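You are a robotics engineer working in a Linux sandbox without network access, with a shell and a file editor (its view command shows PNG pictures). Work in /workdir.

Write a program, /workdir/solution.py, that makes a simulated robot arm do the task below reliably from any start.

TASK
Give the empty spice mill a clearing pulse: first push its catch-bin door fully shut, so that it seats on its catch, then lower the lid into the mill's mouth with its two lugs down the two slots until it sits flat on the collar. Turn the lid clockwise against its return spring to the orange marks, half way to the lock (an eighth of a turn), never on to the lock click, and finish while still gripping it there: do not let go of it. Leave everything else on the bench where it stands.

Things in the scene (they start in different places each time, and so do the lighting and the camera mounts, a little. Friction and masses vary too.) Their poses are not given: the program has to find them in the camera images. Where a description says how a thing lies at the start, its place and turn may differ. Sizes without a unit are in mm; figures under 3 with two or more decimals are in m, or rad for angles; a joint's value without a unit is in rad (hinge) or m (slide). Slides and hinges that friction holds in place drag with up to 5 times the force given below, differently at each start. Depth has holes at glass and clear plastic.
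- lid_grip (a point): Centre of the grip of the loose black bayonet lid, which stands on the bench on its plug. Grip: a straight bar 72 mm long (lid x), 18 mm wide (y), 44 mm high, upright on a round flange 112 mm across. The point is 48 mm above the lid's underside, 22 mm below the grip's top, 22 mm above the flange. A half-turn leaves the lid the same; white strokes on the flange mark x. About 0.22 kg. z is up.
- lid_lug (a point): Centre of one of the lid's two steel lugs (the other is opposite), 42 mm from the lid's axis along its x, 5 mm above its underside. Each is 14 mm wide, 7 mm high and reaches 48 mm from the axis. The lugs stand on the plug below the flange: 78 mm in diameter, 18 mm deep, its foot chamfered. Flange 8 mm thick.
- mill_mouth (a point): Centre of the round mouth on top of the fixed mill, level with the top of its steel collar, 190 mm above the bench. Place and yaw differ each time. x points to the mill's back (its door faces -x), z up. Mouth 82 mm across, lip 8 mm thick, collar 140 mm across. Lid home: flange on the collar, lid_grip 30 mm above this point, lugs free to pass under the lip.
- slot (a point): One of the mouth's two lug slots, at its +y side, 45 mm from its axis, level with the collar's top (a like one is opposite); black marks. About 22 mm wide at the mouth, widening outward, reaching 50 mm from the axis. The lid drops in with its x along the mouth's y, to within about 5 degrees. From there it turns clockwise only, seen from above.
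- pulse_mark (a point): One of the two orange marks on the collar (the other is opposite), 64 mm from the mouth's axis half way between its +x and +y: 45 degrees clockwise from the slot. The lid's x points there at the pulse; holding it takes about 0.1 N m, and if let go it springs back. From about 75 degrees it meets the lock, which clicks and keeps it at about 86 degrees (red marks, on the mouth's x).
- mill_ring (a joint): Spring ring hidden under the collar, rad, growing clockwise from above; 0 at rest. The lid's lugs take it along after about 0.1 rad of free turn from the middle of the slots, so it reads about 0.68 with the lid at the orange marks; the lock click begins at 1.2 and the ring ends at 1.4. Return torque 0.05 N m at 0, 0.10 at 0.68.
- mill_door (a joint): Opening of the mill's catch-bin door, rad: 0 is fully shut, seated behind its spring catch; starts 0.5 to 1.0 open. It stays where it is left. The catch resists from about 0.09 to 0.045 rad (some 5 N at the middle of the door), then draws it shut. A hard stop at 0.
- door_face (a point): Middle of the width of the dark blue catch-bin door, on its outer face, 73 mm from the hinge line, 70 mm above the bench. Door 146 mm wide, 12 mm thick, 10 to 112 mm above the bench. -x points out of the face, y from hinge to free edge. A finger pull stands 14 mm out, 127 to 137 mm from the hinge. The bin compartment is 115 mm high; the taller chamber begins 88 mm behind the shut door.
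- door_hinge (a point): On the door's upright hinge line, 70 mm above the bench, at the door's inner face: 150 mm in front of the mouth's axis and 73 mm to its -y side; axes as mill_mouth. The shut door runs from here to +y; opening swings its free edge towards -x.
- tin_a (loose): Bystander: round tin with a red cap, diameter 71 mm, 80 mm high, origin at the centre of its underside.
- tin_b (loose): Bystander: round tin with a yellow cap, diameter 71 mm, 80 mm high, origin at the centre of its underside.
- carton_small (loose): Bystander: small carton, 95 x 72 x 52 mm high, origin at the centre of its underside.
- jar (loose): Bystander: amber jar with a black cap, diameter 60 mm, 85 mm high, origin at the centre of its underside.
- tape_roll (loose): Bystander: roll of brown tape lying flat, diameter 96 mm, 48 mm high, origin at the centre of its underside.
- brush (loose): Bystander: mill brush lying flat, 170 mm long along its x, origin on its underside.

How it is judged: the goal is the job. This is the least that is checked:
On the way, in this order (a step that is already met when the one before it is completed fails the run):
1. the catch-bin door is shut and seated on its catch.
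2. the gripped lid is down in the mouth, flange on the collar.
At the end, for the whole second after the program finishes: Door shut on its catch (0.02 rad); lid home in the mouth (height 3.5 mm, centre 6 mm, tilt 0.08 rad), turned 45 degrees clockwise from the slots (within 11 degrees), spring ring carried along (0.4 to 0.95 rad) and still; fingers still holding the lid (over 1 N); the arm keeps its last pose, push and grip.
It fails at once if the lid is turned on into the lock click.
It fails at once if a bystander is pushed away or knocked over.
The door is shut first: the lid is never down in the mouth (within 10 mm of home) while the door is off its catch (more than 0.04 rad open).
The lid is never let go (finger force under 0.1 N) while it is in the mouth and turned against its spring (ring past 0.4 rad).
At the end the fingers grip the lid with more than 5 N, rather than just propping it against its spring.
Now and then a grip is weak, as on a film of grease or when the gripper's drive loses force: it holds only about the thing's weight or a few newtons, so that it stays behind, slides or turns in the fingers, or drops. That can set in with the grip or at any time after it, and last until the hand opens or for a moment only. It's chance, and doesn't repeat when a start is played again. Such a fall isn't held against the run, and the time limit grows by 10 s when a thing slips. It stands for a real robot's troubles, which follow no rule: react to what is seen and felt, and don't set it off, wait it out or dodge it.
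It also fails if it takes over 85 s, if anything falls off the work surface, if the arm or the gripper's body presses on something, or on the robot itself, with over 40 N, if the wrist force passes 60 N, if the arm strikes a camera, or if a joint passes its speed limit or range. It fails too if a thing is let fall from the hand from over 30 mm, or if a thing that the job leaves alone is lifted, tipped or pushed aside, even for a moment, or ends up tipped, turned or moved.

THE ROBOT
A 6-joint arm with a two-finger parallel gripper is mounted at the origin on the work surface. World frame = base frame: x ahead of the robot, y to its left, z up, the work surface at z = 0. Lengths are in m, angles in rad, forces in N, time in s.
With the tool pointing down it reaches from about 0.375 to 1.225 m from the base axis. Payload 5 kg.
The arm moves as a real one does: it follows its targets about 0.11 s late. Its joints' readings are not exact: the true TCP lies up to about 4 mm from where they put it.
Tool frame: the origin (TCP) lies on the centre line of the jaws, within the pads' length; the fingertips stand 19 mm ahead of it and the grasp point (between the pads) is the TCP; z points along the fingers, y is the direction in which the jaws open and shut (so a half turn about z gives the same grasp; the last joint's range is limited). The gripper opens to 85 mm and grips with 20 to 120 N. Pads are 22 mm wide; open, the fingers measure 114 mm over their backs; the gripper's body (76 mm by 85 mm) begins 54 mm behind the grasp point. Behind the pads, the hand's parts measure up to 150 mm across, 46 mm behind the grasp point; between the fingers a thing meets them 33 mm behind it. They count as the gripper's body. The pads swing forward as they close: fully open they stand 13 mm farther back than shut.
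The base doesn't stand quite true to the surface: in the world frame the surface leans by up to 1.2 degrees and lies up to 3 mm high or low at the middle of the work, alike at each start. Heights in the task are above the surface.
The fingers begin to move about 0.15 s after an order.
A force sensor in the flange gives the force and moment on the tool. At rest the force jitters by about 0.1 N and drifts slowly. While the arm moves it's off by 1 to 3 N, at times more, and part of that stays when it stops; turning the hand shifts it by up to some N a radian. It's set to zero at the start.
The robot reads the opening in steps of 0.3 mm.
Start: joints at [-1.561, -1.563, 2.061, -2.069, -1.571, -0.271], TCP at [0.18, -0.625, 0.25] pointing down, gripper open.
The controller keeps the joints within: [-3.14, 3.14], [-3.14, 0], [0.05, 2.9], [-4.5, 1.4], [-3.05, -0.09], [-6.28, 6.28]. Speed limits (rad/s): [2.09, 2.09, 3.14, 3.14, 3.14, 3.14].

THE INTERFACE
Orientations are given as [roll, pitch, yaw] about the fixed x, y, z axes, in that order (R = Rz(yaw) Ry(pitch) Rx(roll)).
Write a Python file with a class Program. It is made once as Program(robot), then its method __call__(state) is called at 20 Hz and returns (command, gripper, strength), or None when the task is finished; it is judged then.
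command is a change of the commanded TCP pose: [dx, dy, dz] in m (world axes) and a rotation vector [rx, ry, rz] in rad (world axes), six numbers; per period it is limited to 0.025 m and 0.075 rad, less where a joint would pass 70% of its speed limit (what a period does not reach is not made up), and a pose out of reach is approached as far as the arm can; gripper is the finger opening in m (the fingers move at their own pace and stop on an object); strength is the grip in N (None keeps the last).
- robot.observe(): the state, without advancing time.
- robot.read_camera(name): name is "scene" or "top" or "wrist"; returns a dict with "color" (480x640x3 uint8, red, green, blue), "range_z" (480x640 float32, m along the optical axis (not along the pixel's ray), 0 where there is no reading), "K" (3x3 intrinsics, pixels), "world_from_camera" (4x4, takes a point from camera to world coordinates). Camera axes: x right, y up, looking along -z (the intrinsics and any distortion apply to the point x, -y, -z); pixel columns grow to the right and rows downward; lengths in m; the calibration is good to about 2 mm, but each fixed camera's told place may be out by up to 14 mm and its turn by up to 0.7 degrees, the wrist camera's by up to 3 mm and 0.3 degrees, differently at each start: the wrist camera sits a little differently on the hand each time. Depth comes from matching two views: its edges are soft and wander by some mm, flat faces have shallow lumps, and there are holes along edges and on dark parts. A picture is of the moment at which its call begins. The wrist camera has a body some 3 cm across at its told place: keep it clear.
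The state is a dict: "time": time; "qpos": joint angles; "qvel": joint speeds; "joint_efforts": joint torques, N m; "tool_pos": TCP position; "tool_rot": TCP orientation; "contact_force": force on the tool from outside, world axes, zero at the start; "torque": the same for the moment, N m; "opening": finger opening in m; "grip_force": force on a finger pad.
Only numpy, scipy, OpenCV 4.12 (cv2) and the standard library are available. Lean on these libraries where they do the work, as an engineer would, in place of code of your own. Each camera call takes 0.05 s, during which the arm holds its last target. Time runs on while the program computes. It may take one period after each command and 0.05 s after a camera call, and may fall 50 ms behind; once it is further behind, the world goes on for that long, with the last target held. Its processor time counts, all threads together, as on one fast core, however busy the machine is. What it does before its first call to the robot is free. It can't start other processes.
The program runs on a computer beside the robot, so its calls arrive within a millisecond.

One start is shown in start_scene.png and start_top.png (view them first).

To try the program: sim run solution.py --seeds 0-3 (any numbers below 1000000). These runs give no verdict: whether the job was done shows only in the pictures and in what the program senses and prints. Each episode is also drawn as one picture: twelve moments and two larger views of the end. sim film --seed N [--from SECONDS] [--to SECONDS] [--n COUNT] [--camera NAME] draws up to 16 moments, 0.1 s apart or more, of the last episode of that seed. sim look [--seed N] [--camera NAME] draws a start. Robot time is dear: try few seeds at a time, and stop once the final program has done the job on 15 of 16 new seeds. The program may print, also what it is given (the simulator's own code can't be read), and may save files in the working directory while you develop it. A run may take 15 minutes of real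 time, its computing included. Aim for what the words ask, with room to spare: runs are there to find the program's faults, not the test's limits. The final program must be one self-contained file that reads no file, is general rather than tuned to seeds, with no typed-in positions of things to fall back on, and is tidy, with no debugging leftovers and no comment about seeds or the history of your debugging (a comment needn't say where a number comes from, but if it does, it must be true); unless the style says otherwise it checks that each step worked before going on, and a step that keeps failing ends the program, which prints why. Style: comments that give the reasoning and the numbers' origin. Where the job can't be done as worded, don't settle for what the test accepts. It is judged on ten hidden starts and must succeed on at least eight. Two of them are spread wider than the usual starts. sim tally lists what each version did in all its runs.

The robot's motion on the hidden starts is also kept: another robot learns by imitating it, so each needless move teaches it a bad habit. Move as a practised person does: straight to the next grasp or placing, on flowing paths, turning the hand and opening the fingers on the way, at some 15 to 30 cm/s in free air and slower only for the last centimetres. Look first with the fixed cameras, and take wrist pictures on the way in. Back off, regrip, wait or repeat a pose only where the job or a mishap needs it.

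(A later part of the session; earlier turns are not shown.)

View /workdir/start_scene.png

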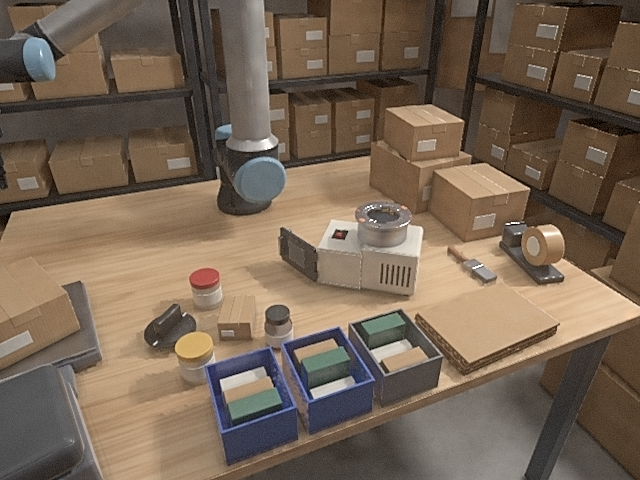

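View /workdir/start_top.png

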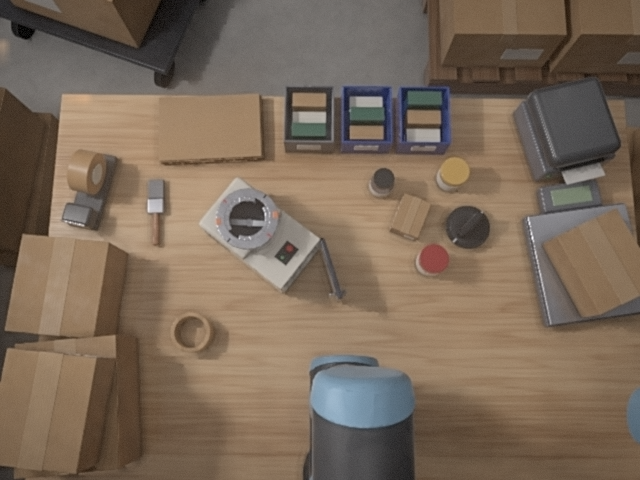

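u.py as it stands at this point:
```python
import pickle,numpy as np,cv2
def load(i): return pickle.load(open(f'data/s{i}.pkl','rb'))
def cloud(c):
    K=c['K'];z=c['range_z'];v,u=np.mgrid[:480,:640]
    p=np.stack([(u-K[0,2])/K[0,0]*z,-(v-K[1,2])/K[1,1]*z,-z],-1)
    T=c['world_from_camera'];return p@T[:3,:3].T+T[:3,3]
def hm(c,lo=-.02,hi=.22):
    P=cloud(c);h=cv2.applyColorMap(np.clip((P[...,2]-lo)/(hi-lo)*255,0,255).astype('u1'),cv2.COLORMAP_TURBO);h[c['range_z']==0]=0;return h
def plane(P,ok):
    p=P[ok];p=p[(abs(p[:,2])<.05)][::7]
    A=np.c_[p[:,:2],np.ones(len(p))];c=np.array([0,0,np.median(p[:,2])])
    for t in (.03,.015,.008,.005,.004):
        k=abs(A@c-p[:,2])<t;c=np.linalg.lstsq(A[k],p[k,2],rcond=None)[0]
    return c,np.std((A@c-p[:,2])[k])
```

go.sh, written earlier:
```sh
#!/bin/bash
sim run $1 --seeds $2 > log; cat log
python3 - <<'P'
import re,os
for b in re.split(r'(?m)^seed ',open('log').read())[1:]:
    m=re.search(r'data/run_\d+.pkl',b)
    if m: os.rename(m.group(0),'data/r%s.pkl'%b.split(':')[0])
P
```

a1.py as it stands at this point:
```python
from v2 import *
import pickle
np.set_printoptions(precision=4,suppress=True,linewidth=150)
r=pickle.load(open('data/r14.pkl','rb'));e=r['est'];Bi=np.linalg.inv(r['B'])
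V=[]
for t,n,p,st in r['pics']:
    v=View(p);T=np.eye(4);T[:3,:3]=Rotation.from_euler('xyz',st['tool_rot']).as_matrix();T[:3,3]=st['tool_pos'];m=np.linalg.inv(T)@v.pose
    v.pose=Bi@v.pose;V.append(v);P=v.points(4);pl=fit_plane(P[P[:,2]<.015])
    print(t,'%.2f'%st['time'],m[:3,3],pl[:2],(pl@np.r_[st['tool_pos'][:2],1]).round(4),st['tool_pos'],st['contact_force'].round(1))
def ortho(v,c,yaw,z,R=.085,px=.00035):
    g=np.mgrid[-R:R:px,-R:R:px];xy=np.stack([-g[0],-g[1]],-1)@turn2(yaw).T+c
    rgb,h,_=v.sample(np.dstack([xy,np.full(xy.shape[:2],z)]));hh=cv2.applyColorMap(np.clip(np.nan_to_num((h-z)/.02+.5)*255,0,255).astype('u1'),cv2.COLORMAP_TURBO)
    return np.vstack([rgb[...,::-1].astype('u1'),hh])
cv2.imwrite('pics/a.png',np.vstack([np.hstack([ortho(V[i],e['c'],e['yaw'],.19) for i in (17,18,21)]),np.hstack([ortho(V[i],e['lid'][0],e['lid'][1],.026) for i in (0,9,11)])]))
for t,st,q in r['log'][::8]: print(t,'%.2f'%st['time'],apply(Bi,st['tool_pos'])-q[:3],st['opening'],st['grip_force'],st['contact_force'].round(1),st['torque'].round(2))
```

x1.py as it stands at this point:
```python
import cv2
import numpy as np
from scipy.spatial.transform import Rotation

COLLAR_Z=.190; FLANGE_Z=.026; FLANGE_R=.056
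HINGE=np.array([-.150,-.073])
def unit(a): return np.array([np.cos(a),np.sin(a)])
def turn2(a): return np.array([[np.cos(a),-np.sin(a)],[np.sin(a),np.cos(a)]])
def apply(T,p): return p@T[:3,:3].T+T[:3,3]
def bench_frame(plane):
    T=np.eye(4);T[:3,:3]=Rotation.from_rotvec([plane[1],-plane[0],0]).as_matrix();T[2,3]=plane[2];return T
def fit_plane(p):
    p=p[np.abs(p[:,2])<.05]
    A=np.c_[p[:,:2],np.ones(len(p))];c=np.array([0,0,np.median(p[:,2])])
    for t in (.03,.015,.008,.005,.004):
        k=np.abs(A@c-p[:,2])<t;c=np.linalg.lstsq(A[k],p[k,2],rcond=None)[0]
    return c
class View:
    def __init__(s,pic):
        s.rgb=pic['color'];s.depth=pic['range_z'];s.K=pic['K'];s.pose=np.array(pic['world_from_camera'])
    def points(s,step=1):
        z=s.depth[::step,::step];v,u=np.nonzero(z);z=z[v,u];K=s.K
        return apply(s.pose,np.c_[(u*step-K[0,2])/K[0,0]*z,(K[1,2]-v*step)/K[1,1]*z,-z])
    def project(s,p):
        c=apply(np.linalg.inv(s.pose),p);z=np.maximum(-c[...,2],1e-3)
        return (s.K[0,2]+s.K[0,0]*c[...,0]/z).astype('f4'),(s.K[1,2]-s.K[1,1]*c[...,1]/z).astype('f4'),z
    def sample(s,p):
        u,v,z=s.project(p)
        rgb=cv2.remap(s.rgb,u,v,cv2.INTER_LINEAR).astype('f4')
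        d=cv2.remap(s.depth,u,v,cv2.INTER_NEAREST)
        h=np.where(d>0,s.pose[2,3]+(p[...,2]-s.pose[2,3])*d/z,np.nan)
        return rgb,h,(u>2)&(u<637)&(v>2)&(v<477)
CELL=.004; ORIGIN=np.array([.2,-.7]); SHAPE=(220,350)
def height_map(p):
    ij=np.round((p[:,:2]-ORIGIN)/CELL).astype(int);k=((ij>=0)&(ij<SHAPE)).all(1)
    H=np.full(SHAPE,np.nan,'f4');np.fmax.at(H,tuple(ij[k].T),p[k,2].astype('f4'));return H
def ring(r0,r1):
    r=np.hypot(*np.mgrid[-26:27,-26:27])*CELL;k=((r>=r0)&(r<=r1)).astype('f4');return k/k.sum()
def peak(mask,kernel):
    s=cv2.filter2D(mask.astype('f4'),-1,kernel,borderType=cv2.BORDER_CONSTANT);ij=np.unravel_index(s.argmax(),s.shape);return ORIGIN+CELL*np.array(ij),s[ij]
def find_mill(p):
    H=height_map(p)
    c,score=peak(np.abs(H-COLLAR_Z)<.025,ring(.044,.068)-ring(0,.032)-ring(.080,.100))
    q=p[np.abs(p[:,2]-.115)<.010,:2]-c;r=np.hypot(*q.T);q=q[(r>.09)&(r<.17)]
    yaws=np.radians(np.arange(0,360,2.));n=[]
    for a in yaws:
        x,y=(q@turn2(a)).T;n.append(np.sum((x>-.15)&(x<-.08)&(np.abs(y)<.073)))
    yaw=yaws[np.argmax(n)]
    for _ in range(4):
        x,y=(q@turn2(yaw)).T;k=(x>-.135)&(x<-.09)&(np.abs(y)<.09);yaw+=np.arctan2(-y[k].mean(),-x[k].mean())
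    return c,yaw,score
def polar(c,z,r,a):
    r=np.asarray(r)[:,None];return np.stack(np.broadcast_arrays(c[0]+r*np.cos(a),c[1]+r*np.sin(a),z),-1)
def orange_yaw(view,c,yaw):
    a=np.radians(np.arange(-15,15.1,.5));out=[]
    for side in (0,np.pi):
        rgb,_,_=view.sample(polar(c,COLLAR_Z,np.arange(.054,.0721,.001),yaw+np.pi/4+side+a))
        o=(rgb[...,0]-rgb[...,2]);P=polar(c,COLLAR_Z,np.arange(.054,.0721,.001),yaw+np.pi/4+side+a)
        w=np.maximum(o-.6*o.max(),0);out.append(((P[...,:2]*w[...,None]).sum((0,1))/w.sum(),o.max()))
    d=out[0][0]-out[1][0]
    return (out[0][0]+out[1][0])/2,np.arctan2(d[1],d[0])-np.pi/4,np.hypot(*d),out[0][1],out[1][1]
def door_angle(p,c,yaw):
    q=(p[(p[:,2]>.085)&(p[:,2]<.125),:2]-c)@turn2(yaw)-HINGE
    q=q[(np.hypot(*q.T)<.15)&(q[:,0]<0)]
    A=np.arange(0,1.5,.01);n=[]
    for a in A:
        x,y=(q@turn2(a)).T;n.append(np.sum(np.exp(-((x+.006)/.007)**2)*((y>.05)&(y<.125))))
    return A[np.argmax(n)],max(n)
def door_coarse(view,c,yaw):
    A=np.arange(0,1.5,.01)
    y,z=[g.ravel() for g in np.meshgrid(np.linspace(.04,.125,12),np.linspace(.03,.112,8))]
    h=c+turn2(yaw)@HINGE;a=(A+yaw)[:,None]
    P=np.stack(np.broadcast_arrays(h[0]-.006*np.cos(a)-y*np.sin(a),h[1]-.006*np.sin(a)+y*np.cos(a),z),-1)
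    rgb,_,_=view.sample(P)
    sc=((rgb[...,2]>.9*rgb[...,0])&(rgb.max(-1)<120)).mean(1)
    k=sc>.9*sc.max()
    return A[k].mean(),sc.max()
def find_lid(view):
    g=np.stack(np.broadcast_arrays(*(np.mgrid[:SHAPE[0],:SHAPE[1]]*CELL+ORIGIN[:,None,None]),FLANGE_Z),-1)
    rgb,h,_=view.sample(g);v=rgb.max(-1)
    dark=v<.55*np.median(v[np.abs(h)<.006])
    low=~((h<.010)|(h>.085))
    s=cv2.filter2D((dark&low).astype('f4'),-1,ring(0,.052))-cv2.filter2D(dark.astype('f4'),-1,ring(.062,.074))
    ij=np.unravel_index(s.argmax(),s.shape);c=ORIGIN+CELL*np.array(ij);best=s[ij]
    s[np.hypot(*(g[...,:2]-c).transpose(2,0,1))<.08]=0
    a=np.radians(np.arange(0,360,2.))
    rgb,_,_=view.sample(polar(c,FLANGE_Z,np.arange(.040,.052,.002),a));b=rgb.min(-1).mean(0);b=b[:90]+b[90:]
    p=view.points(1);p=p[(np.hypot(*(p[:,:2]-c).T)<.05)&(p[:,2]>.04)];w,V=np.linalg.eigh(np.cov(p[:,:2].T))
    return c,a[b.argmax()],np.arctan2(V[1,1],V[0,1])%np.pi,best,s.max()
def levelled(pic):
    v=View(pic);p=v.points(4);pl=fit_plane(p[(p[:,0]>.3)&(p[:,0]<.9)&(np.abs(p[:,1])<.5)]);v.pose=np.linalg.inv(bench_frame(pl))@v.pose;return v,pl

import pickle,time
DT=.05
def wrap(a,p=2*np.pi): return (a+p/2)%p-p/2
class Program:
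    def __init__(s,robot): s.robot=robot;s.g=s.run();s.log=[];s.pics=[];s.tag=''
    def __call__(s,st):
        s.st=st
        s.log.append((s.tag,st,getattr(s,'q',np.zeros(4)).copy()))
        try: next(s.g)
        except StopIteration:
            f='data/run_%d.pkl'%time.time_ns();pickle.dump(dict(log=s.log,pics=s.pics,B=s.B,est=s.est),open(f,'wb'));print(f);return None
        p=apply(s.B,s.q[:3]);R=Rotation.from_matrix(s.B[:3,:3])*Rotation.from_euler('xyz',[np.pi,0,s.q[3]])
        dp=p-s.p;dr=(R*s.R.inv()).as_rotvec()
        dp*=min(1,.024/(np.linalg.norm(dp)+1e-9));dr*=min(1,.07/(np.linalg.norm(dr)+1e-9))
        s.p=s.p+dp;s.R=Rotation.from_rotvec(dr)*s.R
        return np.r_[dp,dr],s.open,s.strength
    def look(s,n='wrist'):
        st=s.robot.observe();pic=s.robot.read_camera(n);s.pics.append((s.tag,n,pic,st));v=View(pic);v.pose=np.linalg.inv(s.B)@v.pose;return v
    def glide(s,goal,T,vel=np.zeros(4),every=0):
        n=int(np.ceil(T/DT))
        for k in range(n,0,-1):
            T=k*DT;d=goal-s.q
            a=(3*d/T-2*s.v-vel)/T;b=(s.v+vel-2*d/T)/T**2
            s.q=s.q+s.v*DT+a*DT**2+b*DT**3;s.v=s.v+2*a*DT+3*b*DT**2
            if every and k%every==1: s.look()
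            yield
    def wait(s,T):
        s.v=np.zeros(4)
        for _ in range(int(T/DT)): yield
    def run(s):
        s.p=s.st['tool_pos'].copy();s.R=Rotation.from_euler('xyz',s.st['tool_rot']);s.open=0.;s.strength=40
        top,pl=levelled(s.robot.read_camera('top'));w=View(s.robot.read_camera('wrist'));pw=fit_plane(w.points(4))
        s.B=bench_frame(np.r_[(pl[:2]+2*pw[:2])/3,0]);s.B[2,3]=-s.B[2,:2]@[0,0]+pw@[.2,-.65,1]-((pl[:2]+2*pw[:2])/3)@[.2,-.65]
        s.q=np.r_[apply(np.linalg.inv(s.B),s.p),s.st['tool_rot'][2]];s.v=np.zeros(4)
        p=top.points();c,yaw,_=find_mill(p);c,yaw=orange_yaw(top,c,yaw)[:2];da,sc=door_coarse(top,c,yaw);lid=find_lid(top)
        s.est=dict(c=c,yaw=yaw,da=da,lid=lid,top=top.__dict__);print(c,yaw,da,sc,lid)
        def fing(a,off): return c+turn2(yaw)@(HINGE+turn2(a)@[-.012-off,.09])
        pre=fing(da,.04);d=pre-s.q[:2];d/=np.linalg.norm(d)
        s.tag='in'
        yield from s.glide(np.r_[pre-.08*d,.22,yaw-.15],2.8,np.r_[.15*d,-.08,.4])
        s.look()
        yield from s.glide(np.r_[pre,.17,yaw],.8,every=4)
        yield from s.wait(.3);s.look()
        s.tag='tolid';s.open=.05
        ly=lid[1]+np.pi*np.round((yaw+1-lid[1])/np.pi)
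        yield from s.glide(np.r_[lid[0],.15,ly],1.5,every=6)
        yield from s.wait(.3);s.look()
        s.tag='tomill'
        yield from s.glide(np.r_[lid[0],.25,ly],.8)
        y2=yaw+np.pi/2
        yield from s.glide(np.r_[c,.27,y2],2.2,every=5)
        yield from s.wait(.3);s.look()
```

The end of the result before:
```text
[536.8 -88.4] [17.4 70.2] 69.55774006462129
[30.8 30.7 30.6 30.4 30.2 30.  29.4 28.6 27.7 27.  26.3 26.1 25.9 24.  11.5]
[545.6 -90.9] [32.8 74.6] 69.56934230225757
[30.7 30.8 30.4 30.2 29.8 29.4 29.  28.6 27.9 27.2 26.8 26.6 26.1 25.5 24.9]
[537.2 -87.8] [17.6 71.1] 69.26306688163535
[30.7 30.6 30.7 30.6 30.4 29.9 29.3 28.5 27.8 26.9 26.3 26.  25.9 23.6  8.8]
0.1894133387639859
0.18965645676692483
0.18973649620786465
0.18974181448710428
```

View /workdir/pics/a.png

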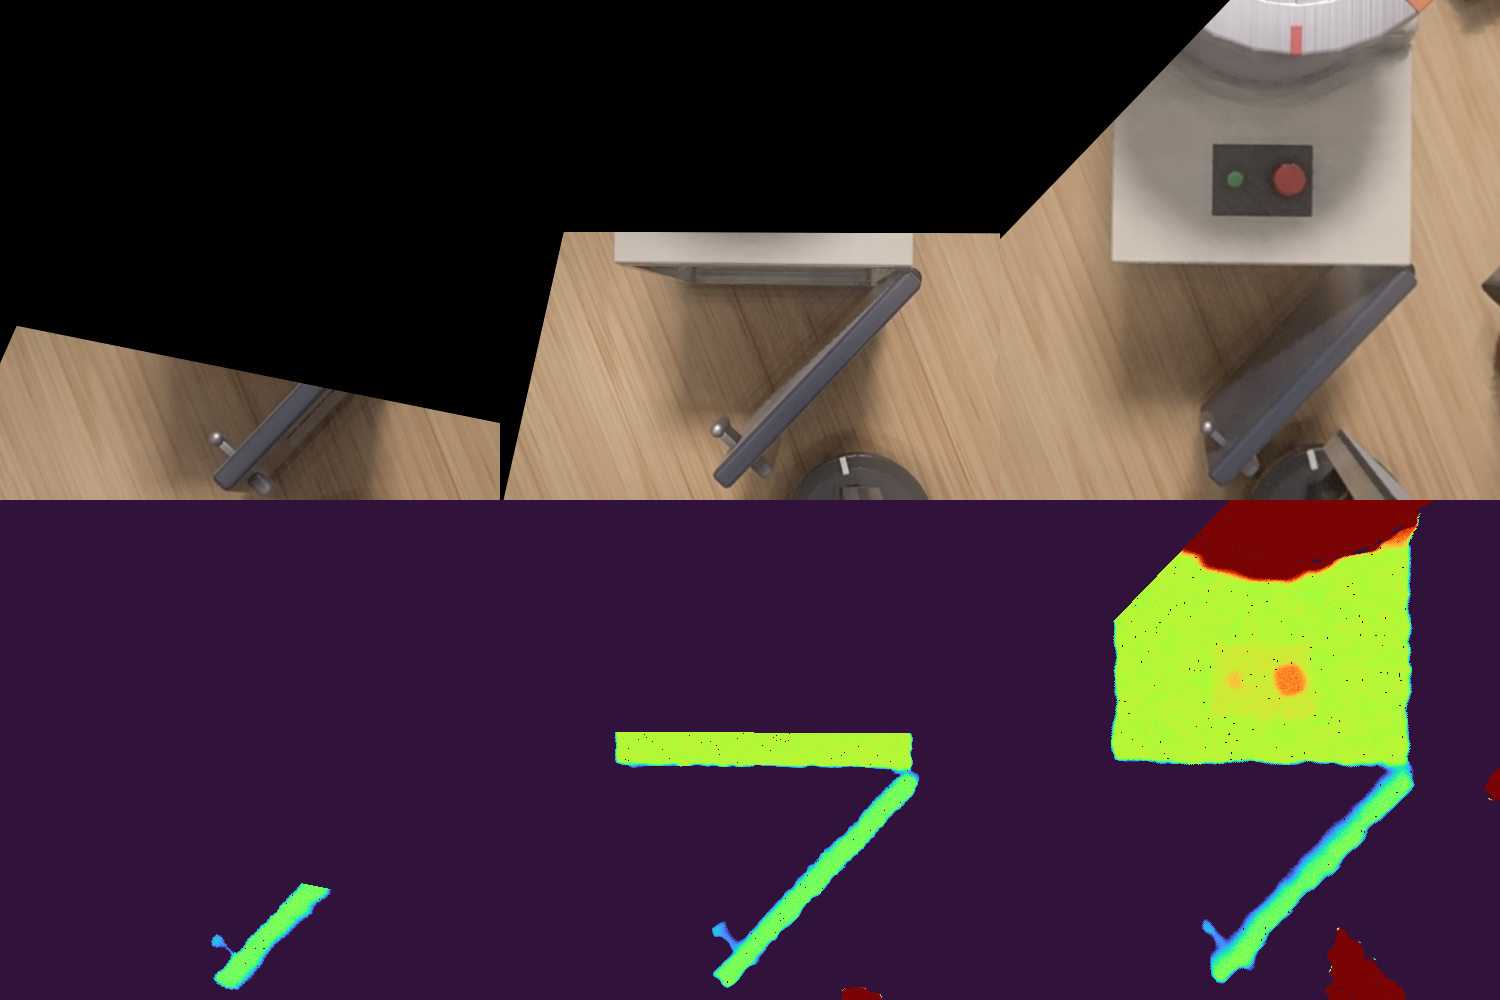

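```bash
cd /workdir; cat > perc.py <<'E'
"""Clearing pulse on a spice mill: shut the bin door, seat the lid, turn it 45 degrees, hold.

The top camera gives coarse places (its mount may be out by 30 mm at the bench). Each is refined
by the wrist camera on the way in, and each contact is ended by the force sensor. All poses are
in a bench frame: the world frame levelled to the leaning surface, so z is height above it.
Lengths are in m, angles in rad. Sizes are the task's unless marked as measured in pictures.
"""
import cv2
import numpy as np
from scipy.optimize import least_squares
from scipy.spatial.transform import Rotation

# Mill, in the frame of its mouth.
COLLAR_Z = 0.190
BIN_Z = 0.115
BIN_HALF_WIDTH = 0.075                # measured
HINGE = np.array([-0.150, -0.073])
DOOR_WIDTH, DOOR_THICK = 0.146, 0.012
MARK_R = 0.064
# Marks on the collar: bearing from the mouth's x, length, width (sizes measured), colour.
MARKS = [(np.radians(bearing + side), length, width, colour) for side in (0, 180)
         for bearing, length, width, colour in ((0, 0.010, 0.004, "warm"),
                                                (45, 0.012, 0.012, "warm"),
                                                (90, 0.010, 0.004, "black"))]

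# Lid, in a frame at the centre of its underside.
PLUG_DEPTH, FLANGE_Z, FLANGE_R = 0.018, 0.026, 0.056
BAR_CENTRE, BAR_HALF = np.array([0, 0, 0.048]), np.array([0.036, 0.009, 0.022])
DOME = ([0.020, 0.030, 0.036, 0.046], [0.0307, 0.030, 0.0285, FLANGE_Z])  # radius, height; measured
STROKE_R, STROKE_LENGTH, STROKE_WIDTH = 0.049, 0.012, 0.004                # measured


# ---------------------------------------------------------------- geometry

def unit(angle):
    return np.array([np.cos(angle), np.sin(angle)])


def turn2(angle):
    return np.array([[np.cos(angle), -np.sin(angle)], [np.sin(angle), np.cos(angle)]])


def wrap(angle, period=2 * np.pi):
    return (angle + period / 2) % period - period / 2


def norm(v):
    return np.linalg.norm(v, axis=-1)


def capped(v, limit):
    return v * min(1.0, limit / max(norm(v), 1e-9))


def apply(T, points):
    return points @ T[:3, :3].T + T[:3, 3]


def matrix(pose):
    """A pose is (x, y, z, yaw, tilt x, tilt y): the yaw about z, then a tilt as rotation vector."""
    T = np.eye(4)
    T[:3, :3] = Rotation.from_rotvec([pose[4], pose[5], 0]).as_matrix()
    T[:3, :2] = T[:3, :2] @ turn2(pose[3])
    T[:3, 3] = pose[:3]
    return T


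def pose_of(T):
    """Inverse of matrix()."""
    axis = np.cross([0, 0, 1], T[:3, 2])
    tilt = axis * np.arctan2(norm(axis), T[2, 2]) / max(norm(axis), 1e-9)
    x = Rotation.from_rotvec(-tilt).apply(T[:3, 0])
    return np.r_[T[:3, 3], np.arctan2(x[1], x[0]), tilt[:2]]


def upright(xy, z, yaw):
    return np.r_[xy, z, yaw, 0.0, 0.0]


def fit_plane(points, bands):
    """Frame lying in the main plane of the points, fitted in ever narrower bands about it."""
    A = np.c_[points[:, :2], np.ones(len(points))]
    plane = np.array([0, 0, np.median(points[:, 2])])
    for band in bands:
        near = np.abs(A @ plane - points[:, 2]) < band
        plane = np.linalg.lstsq(A[near], points[near, 2], rcond=None)[0]
    return matrix([0, 0, plane[2], 0, np.arctan(plane[1]), -np.arctan(plane[0])])


def fit_bench(points):
    # Lean and camera errors together keep the bench within 50 mm of z = 0.
    return fit_plane(points[np.abs(points[:, 2]) < 0.05], (0.03, 0.015, 0.008, 0.005, 0.004))


# ---------------------------------------------------------------- pictures

class View:
    """One colour and depth picture, with the camera's pose in the frame worked in."""

    def __init__(self, picture):
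        self.rgb, self.depth, self.K = picture["color"], picture["range_z"], picture["K"]
        self.pose = np.array(picture["world_from_camera"])

    def move_to(self, frame):
        self.pose = np.linalg.inv(frame) @ self.pose

    def cloud(self, step):
        """Points and their brightness, at every step-th pixel that has a depth."""
        v, u = np.multiply(np.nonzero(self.depth[::step, ::step]), step)
        z, K = self.depth[v, u], self.K
        rays = np.c_[(u - K[0, 2]) / K[0, 0], (K[1, 2] - v) / K[1, 1], -np.ones(len(z))]
        return apply(self.pose, rays * z[:, None]), self.rgb[v, u].max(axis=1)

    def sample(self, points):
        """For a 2-D array of points: the colour there, and how far in front of each point the
        surface seen lies (NaN in a hole or outside the picture)."""
        p = apply(np.linalg.inv(self.pose), points)
        z = np.maximum(-p[..., 2], 1e-3)
        u = np.float32(self.K[0, 2] + self.K[0, 0] * p[..., 0] / z)
        v = np.float32(self.K[1, 2] - self.K[1, 1] * p[..., 1] / z)
        seen = cv2.remap(self.depth, u, v, cv2.INTER_NEAREST)
        rgb = np.float32(cv2.remap(self.rgb, u, v, cv2.INTER_LINEAR))
        return rgb, np.where(seen > 0, z - seen, np.nan)


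def grid(half_x, half_y, cell):
    """Points (x, y, 0) of a regular grid centred on the origin."""
    nx, ny = round(half_x / cell), round(half_y / cell)
    x, y = np.mgrid[-nx:nx + 1, -ny:ny + 1] * cell
    return np.dstack([x, y, np.zeros_like(x)])


def height_map(points, half, cell):
    """Highest point over each cell of grid(half, half, cell); NaN where nothing was seen."""
    n = round(half / cell)
    ij = np.round(points[:, :2] / cell).astype(int) + n
    inside = ((ij >= 0) & (ij <= 2 * n)).all(axis=1)
    heights = np.full((2 * n + 1, 2 * n + 1), np.nan, np.float32)
    np.fmax.at(heights, tuple(ij[inside].T), np.float32(points[inside, 2]))
    return heights


def ring_mean(mask, inner, outer, cell):
    """Share of a ring about each cell that the mask fills."""
    r = norm(grid(outer, outer, cell))
    ring = np.float32((r >= inner) & (r <= outer))
    return cv2.filter2D(np.float32(mask), -1, ring / ring.sum(), borderType=cv2.BORDER_CONSTANT)


def peak(score, cell):
    """Place of a map's maximum, from the map's centre and between cells, and its value."""
    ij = np.unravel_index(np.argmax(score), score.shape)
    place = np.array(ij) - (np.array(score.shape) - 1) / 2
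    for axis, line in enumerate((score[:, ij[1]], score[ij[0]])):
        if 0 < ij[axis] < len(line) - 1:
            a, b, c = line[ij[axis] - 1:ij[axis] + 2]
            place[axis] += 0.5 * (c - a) / max(2 * b - a - c, 1e-9)
    return place * cell, float(score[ij])


def find_mark(view, frame, length, width, colour, search):
    """Centre of a painted mark expected at the frame's origin, lying along its x, or None.

    Marks run out to their part's rim, beyond which the background is unknown, so the template
    holds only the inner end and the two sides. Colour edges are sharp where depth edges wander.
    """
    cell, border = 0.0004, 0.004
    half_x, half_y = (length + border) / 2 - 0.001, width / 2 + border
    back = np.array([border / 2 + 0.001, 0, 0])
    p = grid(half_x, half_y, cell) - back
    edge = np.minimum(p[..., 0] + length / 2, width / 2 - np.abs(p[..., 1]))
    template = np.float32(np.clip(0.5 + edge / (2 * cell), 0, 1))
    rgb, _ = view.sample(apply(frame, grid(half_x + search, half_y + search, cell) - back))
    image = {"warm": rgb[..., 0] - rgb[..., 1], "black": -rgb[..., 1], "white": rgb[..., 1]}[colour]
    shift, score = peak(cv2.matchTemplate(image, template, cv2.TM_CCOEFF_NORMED), cell)
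    shift = np.r_[shift, 0]
    # The whole template has to lie on the part's face: not hidden, not outside the picture.
    _, ahead = view.sample(apply(frame, p + shift))
    if score < 0.8 or np.mean(np.abs(ahead) < 0.004) < 0.85:
        return None
    return apply(frame, shift)


# ---------------------------------------------------------------- the mill

def find_mill(view, centre, half):
    """Coarse pose of the mouth and angle of the door, from above; None if there is no mill."""
    points, cell = view.cloud(1)[0], 0.004
    # The collar is the only ring at its height with nothing as high inside or around it.
    high = np.abs(height_map(points - np.r_[centre, 0], half, cell) - COLLAR_Z) < 0.025
    xy, score = peak(ring_mean(high, 0.044, 0.068, cell) - ring_mean(high, 0, 0.032, cell)
                     - ring_mean(high, 0.080, 0.100, cell), cell)
    if score < 0.5:
        return None
    xy += centre

    # The flat top of the bin lies on the mouth's -x side.
    top = points[np.abs(points[:, 2] - BIN_Z) < 0.010, :2] - xy
    top = top[(norm(top) > 0.09) & (norm(top) < 0.17)]

    def on_bin(yaw):
        x, y = (top @ turn2(yaw)).T
        return (x > HINGE[0]) & (x < -0.09) & (np.abs(y) < BIN_HALF_WIDTH)

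    yaw = max(np.radians(np.arange(-180, 180, 2)), key=lambda a: on_bin(a).sum())

    # The two orange marks sharpen both place and yaw, unless glare hides one of them.
    spots = []
    for bearing in (yaw + np.pi / 4, yaw + 5 * np.pi / 4):
        patch = apply(matrix(upright(xy + MARK_R * unit(bearing), COLLAR_Z, bearing)),
                      grid(0.009, 0.016, 0.001))
        rgb, _ = view.sample(patch)
        warmth = rgb[..., 0] - rgb[..., 1]
        weight = np.maximum(warmth - 0.6 * warmth.max(), 1e-9)
        spots.append(np.average(patch[..., :2].reshape(-1, 2), axis=0, weights=weight.ravel()))
    across = spots[0] - spots[1]
    if abs(norm(across) - 2 * MARK_R) < 0.004:
        xy, yaw = np.mean(spots, axis=0), np.arctan2(across[1], across[0]) - np.pi / 4
    mill = upright(xy, COLLAR_Z, yaw)

    # The door is too thin for this camera's depth: find the angle at which its slab looks
    # neither warm like the bench nor light like the mill.
    slab = grid(0.042, 0.042, 0.006).reshape(-1, 3)[:, [2, 0, 1]] + [-DOOR_THICK / 2, 0.082, 0.070]
    angles = np.arange(0, 1.5, 0.02)
    rgb, _ = view.sample(np.array([apply(door_frame(mill, a), slab) for a in angles]))
    share = ((rgb[..., 2] > 0.9 * rgb[..., 0]) & (rgb.max(axis=-1) < 140)).mean(axis=1)
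    return mill, angles[share >= 0.9 * share.max()].mean()


def door_frame(mill, angle):
    """Frame on the bench under the hinge: y along the door, -x out of its face."""
    return matrix(upright(mill[:2] + turn2(mill[3]) @ HINGE, 0, mill[3] + angle))


def fit_door(view, mill, angles, search):
    """Mill pose, door angle and share of the door seen, from a wrist picture.

    The tops of door and bin are matched as one outline. They alone stand over 100 mm here.
    """
    cell, half = 0.002, 0.160
    frame = door_frame(mill, 0)
    heights = height_map(apply(np.linalg.inv(frame), view.cloud(2)[0]), half + search, cell)
    image = np.float32((heights > 0.100) & (heights < 0.125)) - np.float32(heights < 0.060)
    xy = grid(half, half, cell)[..., :2]
    bin_top = (xy[..., 0] > 0) & (xy[..., 0] < 0.06) & (np.abs(xy[..., 1] + HINGE[1]) < BIN_HALF_WIDTH)
    fits = []
    for angle in angles:
        x, y = np.moveaxis(xy @ turn2(angle), -1, 0)
        door = (x <= 0) & (x > -DOOR_THICK) & (y > 0) & (y < DOOR_WIDTH)
        shift, score = peak(cv2.matchTemplate(image, np.float32(door | bin_top), cv2.TM_CCORR), cell)
        fits.append((score, angle, shift, door))
    _, angle, shift, door = max(fits, key=lambda fit: fit[0])
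    i, j = np.round((shift + search) / cell).astype(int)
    seen = np.mean(image[i:i + len(door), j:j + len(door)][door] > 0)
    return upright(mill[:2] + turn2(mill[3]) @ shift, mill[2], mill[3]), angle, seen


def see_collar(view, mill, search):
    """The collar's marks in a wrist picture, as rows (x, y, z as seen, x, y on the mill)."""
    points = view.cloud(3)[0]
    r = norm(points[:, :2] - mill[:2])
    face = points[(r > 0.045) & (r < 0.066) & (np.abs(points[:, 2] - mill[2]) < 0.008), 2]
    if len(face) < 100:
        return []
    rows = []
    for bearing, length, width, colour in MARKS:
        a = mill[3] + bearing
        frame = matrix(upright(mill[:2] + MARK_R * unit(a), np.median(face), a))
        spot = find_mark(view, frame, length, width, colour, search)
        if spot is not None:
            rows.append(np.r_[spot, MARK_R * unit(bearing)])
    return rows


def fit_mouth(mill, rows, weights):
    """Pose of the mouth from sightings of its marks."""
    # The coarse yaw is good to about 1 degree, a mark to about 0.4 mm: the weak pull towards
    # it only counts while a single mark has been seen.
    def misfit(p):
        error = rows[:, 3:] @ turn2(p[2]).T + p[:2] - rows[:, :2]
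        return np.r_[(error * weights[:, None]).ravel(), 0.02 * (p[2] - mill[3])]

    p = least_squares(misfit, np.r_[mill[:2], mill[3]], loss="soft_l1", f_scale=0.0005).x
    return upright(p[:2], np.average(rows[:, 2], weights=weights ** 2), p[2])


# ---------------------------------------------------------------- the lid

def find_lid_from_above(view, centre, half):
    """Coarse pose of the lid standing on the bench: a low dark disc with light all round."""
    cell = 0.004
    rgb, ahead = view.sample(grid(half, half, cell) + np.r_[centre, FLANGE_Z])
    brightness = rgb.max(axis=-1)
    dark = brightness < 0.55 * np.median(brightness[np.abs(ahead + FLANGE_Z) < 0.008])
    low = ~((ahead < -0.016) | (ahead > 0.060))       # depth holes count as low
    xy, score = peak(ring_mean(dark & low, 0, 0.052, cell) - ring_mean(dark, 0.062, 0.074, cell), cell)
    if score < 0.5:
        return None
    points = view.cloud(1)[0]
    bar = points[(norm(points[:, :2] - xy - centre) < 0.045) & (points[:, 2] > 0.040)]
    return upright(xy + centre, 0, long_axis(bar) if len(bar) > 10 else 0.0)


def long_axis(points):
    x, y = np.linalg.eigh(np.cov(points[:, :2].T))[1][:, -1]
    return np.arctan2(y, x)


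def lid_distance(points):
    """Signed distance to the lid's bar and flange, for points in the lid's frame."""
    def box(d):
        return norm(np.maximum(d, 0)) + np.minimum(d.max(axis=1), 0)

    r, z = norm(points[:, :2]), points[:, 2]
    flange = box(np.c_[r - FLANGE_R, np.maximum(z - np.interp(r, *DOME), PLUG_DEPTH - z)])
    return np.minimum(box(np.abs(points - BAR_CENTRE) - BAR_HALF), flange)


def fit_lid(points, guess, free):
    """Fit the listed entries of the lid's pose to the points; also the share of them that fit."""
    points = points[::max(1, len(points) // 700)]
    pose = guess.copy()

    def misfit(values):
        pose[free] = values
        return lid_distance(apply(np.linalg.inv(matrix(pose)), points))

    scale = np.array([1, 1, 1, 20, 20, 20])[free]     # 1 rad moves the rim about 1/20 m
    for softness in (0.004, 0.001):
        fit = least_squares(misfit, pose[free], loss="cauchy", f_scale=softness, x_scale=scale,
                            max_nfev=8)
        pose[free] = fit.x
    return pose, np.mean(np.abs(fit.fun) < 0.002)


def find_lid(view, hand, centre, half):
    """Full pose of the loose lid near a place, at any height, from a wrist picture, or None."""
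    points, brightness = view.cloud(2)
    on_bench = np.abs(points[:, 2]) < 0.004
    clear_of_hand = apply(np.linalg.inv(hand), points)[:, 2] < -0.022    # past the fingertips
    dark = points[(brightness < 0.62 * np.median(brightness[on_bench])) & clear_of_hand
                  & (points[:, 2] > 0.008)]
    cell = 0.004
    filled = np.isfinite(height_map(dark - np.r_[centre, 0], half + FLANGE_R, cell))
    discs = ring_mean(filled, 0, 0.054, cell) - ring_mean(filled, 0.062, 0.074, cell)
    xy, score = peak(discs, cell)
    if score < 0.4:
        return None
    xy += centre
    lid = dark[norm(dark[:, :2] - xy) < FLANGE_R + 0.004]
    # The flange is the main plane; what stands well above it is the bar.
    flange = fit_plane(lid - np.r_[xy, 0], (0.03, 0.015, 0.008, 0.005))
    flange[:2, 3] += xy
    local = apply(np.linalg.inv(flange), lid)
    bar = local[local[:, 2] > 0.025]
    if len(bar) < 30:
        return None
    guess = flange @ matrix(upright([0, 0], -np.mean(DOME[1]), long_axis(bar)))
    pose, share = fit_lid(lid, pose_of(guess), [0, 1, 2, 3, 4, 5])
    return pose if share > 0.7 else None


def find_held_lid(view, hand):
    """Pose of the lid in the hand's frame, from a wrist picture, or None if it isn't there.

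    The pads fix its yaw and roll; it can only slide and pitch between them. The camera sees the
    front of the flange with its white stroke, which gives x and y to some tenths of a mm.
    """
    points = apply(np.linalg.inv(hand), view.cloud(3)[0])
    x, y, z = points.T
    front = (x > 0.018) & (x < 0.075) & (np.abs(y) < 0.06) & (z < 0.030) & (z > -0.075)
    flange = front & (np.abs(y) > 0.013) & (norm(points[:, :2]) < 0.048)
    if flange.sum() < 100:
        return None
    guess = upright([0, 0], np.median(z[flange]) - np.mean(DOME[1]), 0)
    pose, share = fit_lid(points[front & (z > guess[2] + 0.012)], guess, [0, 1, 2, 5])
    if share < 0.6:
        return None
    stroke = hand @ matrix(pose) @ matrix(upright([STROKE_R, 0], FLANGE_Z, 0))
    spot = find_mark(view, stroke, STROKE_LENGTH, STROKE_WIDTH, "white", 0.006)
    if spot is not None:
        pose[:3] += (spot - stroke[:3, 3]) @ hand[:3, :3]
    return pose
E
cat > a3.py <<'E'
from perc import *
import pickle,time
from u import load
np.set_printoptions(precision=4,suppress=True,linewidth=170)
C=np.array([.65,0])
for i in range(16):
    v=View(load(i)['top']);t=time.time();p=v.cloud(4)[0];v.move_to(fit_bench(p[norm(p[:,:2]-C)<.4]))
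    m,a=find_mill(v,C,.55);l=find_lid_from_above(v,C,.55);print(i,m[:4],round(a,2),l[:4],round(time.time()-t,3))
    if i==14: M,A,L=m,a,l
r=pickle.load(open('data/r14.pkl','rb'))
for k,(t,n,p,st) in enumerate(r['pics']):
    v=View(p);B=fit_bench(v.cloud(6)[0]);v.move_to(B)
    H=np.eye(4);H[:3,:3]=Rotation.from_euler('xyz',st['tool_rot']).as_matrix()@np.diag([1,-1,-1]);H[:3,3]=st['tool_pos'];H=np.linalg.inv(B)@H
    t0=time.time();d=fit_door(v,M,A+np.arange(-.14,.141,.02),.04);t1=time.time();l=find_lid(v,H,L[:2],.05);t2=time.time();rows=see_collar(v,M,.014);t3=time.time()
    print(k,d[0][:2],'%.2f %.2f'%d[1:],l,'%.3f %.3f %.3f'%(t1-t0,t2-t1,t3-t2))
    if rows: rows=np.array(rows);m=fit_mouth(M,rows,np.ones(len(rows)));print('   ',m,np.round(1e3*(rows[:,3:]@turn2(m[3]).T+m[:2]-rows[:,:2]),1).tolist())
E
OMP_NUM_THREADS=1 OPENBLAS_NUM_THREADS=1 python3 a3.py
```

```text
0 [0.6046 0.2323 0.19   0.7475] 0.91 [ 0.4513 -0.1336  0.      2.6431] 0.116
1 [0.5754 0.3081 0.19   1.2245] 0.65 [ 0.5288 -0.0992  0.      2.277 ] 0.11
2 [0.5813 0.2364 0.19   0.7956] 0.79 [ 0.6175 -0.0797  0.     -2.6112] 0.1
3 [0.5552 0.2165 0.19   1.0417] 0.54 [ 0.6755 -0.1565  0.      2.3802] 0.096
4 [0.6097 0.2523 0.19   0.78  ] 0.8 [ 0.5471 -0.2692  0.      2.7676] 0.1
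5 [0.6051 0.2722 0.19   0.8828] 0.5 [ 0.4999 -0.266   0.     -2.4468] 0.097
6 [0.5826 0.2311 0.19   0.9443] 0.99 [ 0.4756 -0.2566  0.      1.3778] 0.098
7 [0.5949 0.2802 0.19   0.8689] 0.63 [ 0.6189 -0.1069  0.      2.2749] 0.101
8 [0.5748 0.2795 0.19   1.1389] 0.95 [ 0.5436 -0.2311  0.     -2.7454] 0.099
9 [0.6281 0.2373 0.19   1.1339] 0.87 [ 0.4636 -0.105   0.      1.0461] 0.095
10 [0.6167 0.2304 0.19   0.8141] 0.76 [ 0.6186 -0.176   0.     -2.4881] 0.1
11 [0.5421 0.2495 0.19   0.7654] 0.54 [ 0.3541 -0.2554  0.     -2.3848] 0.094
12 [0.5725 0.2967 0.19   0.8315] 0.67 [ 0.5455 -0.1297  0.      1.4314] 0.096
13 [0.6267 0.288  0.19   0.8783] 0.51 [ 0.5343 -0.1562  0.     -3.1138] 0.095
14 [0.6036 0.2513 0.19   1.187 ] 0.83 [ 0.5308 -0.0775  0.      1.4137] 0.098
15 [0.5975 0.2841 0.19   0.7722] 0.78 [ 0.625  -0.1792  0.      2.8159] 0.096
0 [0.606 0.242] 0.81 0.48 [ 0.5372 -0.0898 -0.      1.4144  0.0054  0.0005] 0.027 0.026 0.003
1 [0.6061 0.2418] 0.81 0.65 [ 0.5375 -0.0888  0.0001  1.4081  0.0001  0.002 ] 0.026 0.028 0.003
2 [0.6214 0.2488] 0.81 0.76 [ 0.5368 -0.0891  0.0001  1.4418  0.0011  0.0027] 0.026 0.031 0.003
3 [0.6038 0.2409] 0.81 0.91 [ 0.5356 -0.089   0.0001 -1.7595 -0.0014  0.0002] 0.026 0.029 0.003
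4 [0.6061 0.2407] 0.81 0.87 None 0.026 0.006 0.003
5 [0.6045 0.2406] 0.81 0.85 None 0.026 0.007 0.003
6 [0.6043 0.2405] 0.81 0.85 None 0.026 0.007 0.003
7 [0.6217 0.2488] 0.81 0.89 [ 0.5357 -0.0891 -0.      1.4138  0.0023 -0.006 ] 0.026 0.029 0.003
8 [0.6115 0.2433] 0.81 0.82 [ 0.5363 -0.0894  0.      1.3927  0.0002 -0.0022] 0.027 0.029 0.003
9 [0.592  0.2352] 0.81 0.65 [ 0.5374 -0.0892  0.0001  1.4278 -0.0003 -0.0013] 0.026 0.028 0.003
10 [0.6045 0.2417] 0.83 0.46 [ 0.5378 -0.0893  0.      1.4353 -0.0003  0.0022] 0.026 0.026 0.003
11 [0.6044 0.2424] 0.83 0.43 [ 0.5375 -0.0895  0.      1.4633  0.0008 -0.0019] 0.026 0.029 0.003
12 [0.5982 0.2387] 0.81 0.68 [ 0.5369 -0.0881 -0.0001  1.3958 -0.001  -0.0023] 0.025 0.029 0.003
13 [0.611  0.2447] 0.81 0.83 [ 0.5374 -0.0886 -0.0001  1.438   0.0018 -0.0027] 0.026 0.028 0.003
14 [0.6061 0.2426] 0.81 0.92 [ 0.5365 -0.0882 -0.      1.4405 -0.001  -0.0016] 0.026 0.032 0.003
15 [0.6085 0.2427] 0.79 0.60 [ 0.5373 -0.0889 -0.      1.5511  0.003   0.0001] 0.026 0.030 0.003
16 [0.6125 0.2559] 0.91 0.68 None 0.026 0.038 0.008
    [0.6082 0.2424 0.1895 1.1642 0.     0.    ] [[0.3, -0.1], [-0.3, 0.1]]
17 [0.6058 0.2456] 0.83 0.74 [ 0.535  -0.088  -0.0001  1.4202  0.0056  0.0005] 0.026 0.032 0.007
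    [0.6065 0.2423 0.1897 1.1801 0.     0.    ] [[0.1, -0.3], [-0.4, 0.6], [0.2, -0.1]]
18 [0.605  0.2446] 0.81 0.78 [ 0.5348 -0.0873 -0.0001  1.4229  0.0002  0.0012] 0.026 0.027 0.008
    [0.606  0.2426 0.1898 1.1785 0.     0.    ] [[-0.2, -0.1], [0.2, -0.8], [0.1, 0.1], [0.2, 0.1], [-0.3, 0.9]]
19 [0.6035 0.2452] 0.83 0.83 [ 0.5348 -0.0886 -0.      1.4333  0.0074  0.0049] 0.026 0.031 0.008
    [0.6054 0.2426 0.1899 1.177  0.     0.    ] [[-0.2, 0.0], [0.1, -0.7], [-0.1, 0.3], [-0.1, 0.0], [0.2, 0.1]]
20 [0.6049 0.2448] 0.81 0.69 None 0.025 0.007 0.007
    [0.6052 0.2426 0.1899 1.1773 0.     0.    ] [[-0.2, -0.0], [0.1, -0.7], [-0.1, 0.3], [-0.1, 0.1], [0.2, 0.1]]
21 [0.6049 0.2447] 0.81 0.67 None 0.027 0.007 0.008
    [0.6051 0.2426 0.1899 1.1775 0.     0.    ] [[-0.2, -0.0], [0.2, -0.7], [-0.1, 0.3], [-0.1, 0.1], [0.2, 0.1]]
```

```bash
cd /workdir; python3 - <<'E'
s=open('perc.py').read()
s=s.replace('(45, 0.012, 0.012, "warm")','(45, 0.010, 0.012, "warm")')
s=s.replace('''    image = np.float32((heights > 0.100) & (heights < 0.125)) - np.float32(heights < 0.060)
''','''    top = (heights > 0.095) & (heights < 0.125)
    # Blurring keeps the grid's steps from outweighing the few cells at the door's free end.
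    image = cv2.GaussianBlur(np.float32(top) - np.float32(heights < 0.060), (0, 0), 1.2)
''').replace("seen = np.mean(image[i:i + len(door), j:j + len(door)][door] > 0)","seen = np.mean(top[i:i + len(door), j:j + len(door)][door])").replace("over 100 mm","over 95 mm")
s=s.replace('''    return pose if share > 0.7 else None
''','''    if share < 0.7:
        return None
    # The bar's soft depth edges leave some degrees of doubt in the yaw; a white stroke leaves one.
    for side in (0, np.pi):
        spot = find_stroke(view, matrix(pose) @ matrix(upright([0, 0], 0, side)))
        if spot is not None:
            pose[3] += np.arctan2(spot[1], spot[0])
            break
    return pose


def find_stroke(view, lid):
    """Centre of the white stroke on the +x side of a lid's frame, in that frame, or None."""
    frame = lid @ matrix(upright([STROKE_R, 0], FLANGE_Z, 0))
    spot = find_mark(view, frame, STROKE_LENGTH, STROKE_WIDTH, "white", 0.008)
    return None if spot is None else apply(np.linalg.inv(lid), spot)
''')
s=s.replace('''    stroke = hand @ matrix(pose) @ matrix(upright([STROKE_R, 0], FLANGE_Z, 0))
    spot = find_mark(view, stroke, STROKE_LENGTH, STROKE_WIDTH, "white", 0.006)
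    if spot is not None:
        pose[:3] += (spot - stroke[:3, 3]) @ hand[:3, :3]
''','''    spot = find_stroke(view, hand @ matrix(pose))
    if spot is not None:
        pose[:3] = apply(matrix(pose), spot - [STROKE_R, 0, FLANGE_Z])
''')
open('perc.py','w').write(s)
E
OMP_NUM_THREADS=1 OPENBLAS_NUM_THREADS=1 python3 a3.py | tail -n +17
cat > ctl.py <<'E'


# ---------------------------------------------------------------- the job

DT = 0.05
WORK_CENTRE, WORK_HALF = np.array([0.65, 0.0]), 0.55   # searched square: the bench ahead
FINGERS_DOWN = np.diag([1.0, -1.0, -1.0])   # the hand's frame is the tool's, with z turned up
STILL = np.zeros(6)
PUSH_Z = 0.112
PUSH_R = 0.090
GRIP_Z = 0.056
GRIP_OPENING = 0.055
GRIP_FORCE = 60.0


class Failed(Exception):
    pass


def velocity(linear, yaw_rate=0.0):
    return np.r_[linear, yaw_rate, 0.0, 0.0]


def heading(v):
    return v / max(norm(v), 1e-9)


class Program:
    def __init__(self, robot):
        self.robot = robot
        self.job = self.run()
        self.opening = 0.0
        self.strength = GRIP_FORCE

    def __call__(self, state):
        self.state = state
        try:
            next(self.job)
        except StopIteration:
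            return None
        except Failed as reason:
            print("Stopped:", reason)
            return None
        target = self.bench @ matrix(self.pose)
        step = capped(target[:3, 3] - self.sent[:3, 3], 0.024)
        twist = capped(Rotation.from_matrix(target[:3, :3] @ self.sent[:3, :3].T).as_rotvec(), 0.072)
        self.sent[:3, 3] += step
        self.sent[:3, :3] = Rotation.from_rotvec(twist).as_matrix() @ self.sent[:3, :3]
        return np.r_[step, twist], self.opening, self.strength

    def hand(self, state=None):
        state = state or self.state
        T = np.eye(4)
        T[:3, :3] = Rotation.from_euler("xyz", state["tool_rot"]).as_matrix() @ FINGERS_DOWN
        T[:3, 3] = state["tool_pos"]
        return np.linalg.inv(self.bench) @ T

    def look(self):
        hand = self.hand(self.robot.observe())
        view = View(self.robot.read_camera("wrist"))
        view.move_to(self.bench)
        return view, hand

    def glide(self, goal, speed, end=STILL):
        ticks = int(np.ceil(max(norm(goal[:3] - self.pose[:3]) / speed, norm(goal[3:] - self.pose[3:]) / 0.95, 0.3) / DT))
        for left in range(ticks, 0, -1):
            self.advance(goal, end, left * DT)
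            yield

    def advance(self, goal, end, time):
        mean = (goal - self.pose) / time
        a = (3 * mean - 2 * self.rate - end) / time
        b = (self.rate + end - 2 * mean) / time ** 2
        self.pose = self.pose + (self.rate + (a + b * DT) * DT) * DT
        self.rate = self.rate + (2 * a + 3 * b * DT) * DT

    def step_to(self, pose):
        self.rate = (pose - self.pose) / DT
        self.pose = pose
        yield

    def pause(self, time):
        self.rate = STILL
        for _ in range(round(time / DT)):
            yield

    def survey(self):
        self.bench = np.eye(4)
        self.sent = self.hand()
        top = View(self.robot.read_camera("top"))
        points = top.cloud(4)[0]
        self.bench = fit_bench(points[norm(points[:, :2] - WORK_CENTRE) < 0.4])
        top.move_to(self.bench)
        self.pose, self.rate = pose_of(self.hand()), STILL
        self.mill, self.door = find_mill(top, WORK_CENTRE, WORK_HALF)
        self.lid = find_lid_from_above(top, WORK_CENTRE, WORK_HALF)

    def relevel(self, view):
        change = fit_bench(view.cloud(6)[0])
        view.move_to(change)
        self.bench = self.bench @ change
        pose = pose_of(np.linalg.inv(change) @ matrix(self.pose))
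        pose[3] = self.pose[3] + wrap(pose[3] - self.pose[3])
        self.pose = pose

    def pusher(self, angle):
        p = apply(door_frame(self.mill, angle), np.array([-DOOR_THICK - 0.011, PUSH_R, PUSH_Z]))
        return upright(p[:2], p[2], self.mill[3])

    def run(self):
        self.survey()
        print(self.mill,self.door,self.lid)
        self.tag='door'
        start = self.pusher(self.door + 0.3)
        way = heading(start[:2] - self.pose[:2])
        yield from self.glide(start + np.r_[-0.04 * way, 0.085, 0, 0, 0], 0.23, velocity(np.r_[0.10 * way, -0.11]))
        view, _ = self.look()
        self.relevel(view)
        mill, self.door, seen = fit_door(view, self.mill, self.door + np.arange(-0.14, 0.141, 0.02), 0.04)
        print('door',mill,self.door,seen)
        self.lid[:2] += mill[:2] - self.mill[:2]
        self.mill = mill
        angle = self.door + 0.3
        yield from self.glide(self.pusher(angle), 0.12, velocity(np.r_[0.09 * unit(mill[3] + angle), 0]))
        self.tag='push'
        zero = self.state["contact_force"]
        while angle > -0.1:
            if (zero - self.state["contact_force"])[:2] @ unit(mill[3]) > 10: break
            angle -= np.clip(2.5 * (angle - 0.06) * PUSH_R, 0.02, 0.11) * DT / PUSH_R
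            yield from self.step_to(self.pusher(angle))
        print('angle',angle)
        self.tag='back'
        self.rate = STILL
        back = -unit(mill[3])
        way = heading(self.lid[:2] - self.pose[:2])
        yield from self.glide(self.pose + np.r_[0.035 * back, 0.02, 0, 0, 0], 0.10, velocity(np.r_[0.06 * (way+back), 0.08]))
        view, _ = self.look()
        mill, self.door, seen = fit_door(view, self.mill, np.arange(0, 0.3, 0.02), 0.014)
        print('shut',mill,self.door,seen)
        self.mill = mill
        self.tag='tolid'
        self.opening = GRIP_OPENING
        mid = mill[3] + np.pi / 4
        yaw = mid + wrap(self.lid[3] - mid, np.pi)
        yield from self.glide(upright(self.lid[:2] - 0.015 * way, 0.15, yaw), 0.19, velocity(np.r_[0.05 * way, -0.09]))
        view, hand = self.look()
        lid = find_lid(view, hand, self.lid[:2], 0.04)
        print('lid',lid)
        lid[3] = yaw + wrap(lid[3] - yaw, np.pi)
        yield from self.glide(upright(lid[:2], lid[2] + GRIP_Z, lid[3]), 0.11)
        self.tag='grip'
        self.opening = 0.0
        for _ in range(30):
            yield
            if self.state["grip_force"] > 0.6 * GRIP_FORCE: break
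        self.tag='lift'
        yield from self.glide(self.pose + [0, 0, 0.09, 0, 0, 0], 0.15, velocity([0, 0, 0.22]))
        held = find_held_lid(*self.look())
        print('held',held)
        self.tag='carry'
        def over(z):
            p=pose_of(matrix(upright(self.mill[:2], self.mill[2] + z, self.mill[3] + np.pi / 2)) @ np.linalg.inv(matrix(np.r_[held[:3],0,0,0])))
            p[3]=self.pose[3]+wrap(p[3]-self.pose[3]);return p
        way = heading(heading(mill[:2] - self.pose[:2]) + 0.5*unit(mill[3] + np.pi / 2))
        yield from self.glide(over(0.04) - np.r_[0.09 * way, 0, 0, 0, 0], 0.23, velocity(np.r_[0.16 * way, 0]))
        self.tag='near'
        rows=[]
        for left in range(20, -4, -1):
            if left%4==0 or left==-3:
                view,hand=self.look()
                new=see_collar(view,self.mill,0.008)
                held=find_held_lid(view,hand)
                if new:
                    rows+=new;print(len(new),[round(np.degrees(np.arctan2(r[4],r[3]))) for r in new],fit_mouth(self.mill,np.array(new),np.ones(len(new)))[:4],held)
                    self.mill=fit_mouth(self.mill,np.array(rows),np.ones(len(rows)))
            if left>0: self.advance(over(0.015),STILL,left*DT)
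            yield
        self.tag='down'
        zero = self.state["contact_force"]
        z=0.015
        while z>-0.024:
            if (self.state["contact_force"]-zero)[2]>5: break
            z-=0.02*DT
            yield from self.step_to(over(z))
        print('z',z, self.hand()[2,3]+held[2]-self.mill[2])
        self.tag='seat'
        for _ in range(12):
            z+=np.clip(((self.state["contact_force"]-zero)[2]-3)*0.00003,-.0005,.0005)
            yield from self.step_to(over(z))
        print('held',find_held_lid(*self.look()),self.hand()[2,3]+held[2]-self.mill[2])
        if z<-0.015:
            self.tag='turn'
            yield from self.glide(self.pose-[0,0,0,np.pi/4,0,0],.1)
            yield from self.pause(.4)
            print('held',find_held_lid(*self.look()))
E
cat > dbg.py <<'E'


import pickle as _pk, time as _tm
np.set_printoptions(precision=4,suppress=True,linewidth=170)
class _R:
    def __init__(s,r,o): s.r=r;s.o=o
    def observe(s): return s.r.observe()
    def read_camera(s,n):
        st=s.r.observe();p=s.r.read_camera(n);s.o.pics.append((s.o._tag(),n,p,st,s.o.bench.copy() if hasattr(s.o,'bench') else None));return p
_P=Program
class Program(_P):
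    def __init__(s,r): s.pics=[];s.log=[];_P.__init__(s,_R(r,s))
    def _tag(s):
        g=s.job;n=[]
        if hasattr(s,'tag'): return s.tag
        return getattr(s,'_last','')
    def __call__(s,st):
        o=_P.__call__(s,st)
        g=s.job;n=[]
        while g is not None and hasattr(g,'gi_code'): n.append(g.gi_code.co_name);g=g.gi_yieldfrom
        s._last='/'.join(n[1:])
        s.log.append((s._tag(),st,s.pose.copy(),s.hand(st),o))
        if o is None:
            f='data/run_%d.pkl'%_tm.time_ns();_pk.dump(dict(log=s.log,pics=s.pics,mill=s.mill),open(f,'wb'));print(f,'t=%.1f'%st['time'])
        return o
E
cat > lg.py <<'E'
import pickle,sys,numpy as np,cv2
np.set_printoptions(precision=1,suppress=True,linewidth=200,floatmode='fixed',sign=' ')
r=pickle.load(open(f'data/r{sys.argv[1]}.pkl','rb'));a,b=float(sys.argv[2]),float(sys.argv[3]);k=int(sys.argv[4]) if len(sys.argv)>4 else 1
for t,st,q,H,o in [l for l in r['log'] if a<=l[1]['time']<=b][::k]:
    print('%5.2f %s'%(st['time'],t[-28:]),H[:3,3]*1e3,(q[:3]-H[:3,3])*1e3,'%.1f'%np.degrees(np.arctan2(H[1,0],H[0,0])),'F',st['contact_force'],'M',st['torque']*10,'o %.1f g %.1f'%(st['opening']*1e3,st['grip_force']))
ims=[cv2.putText(cv2.resize(p[2]['color'],None,fx=.6,fy=.6,interpolation=cv2.INTER_AREA),'%.2f'%p[3]['time'],(5,20),0,.6,(0,255,0),2) for p in r['pics']][:24]
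while len(ims)%4: ims.append(ims[0]*0)
cv2.imwrite('pics/a.png',np.vstack([np.hstack(ims[i:i+4]) for i in range(0,len(ims),4)])[...,::-1])
E
cat perc.py ctl.py dbg.py > dev.py; ./go.sh dev.py 0; python3 lg.py 0 3.5 30
```

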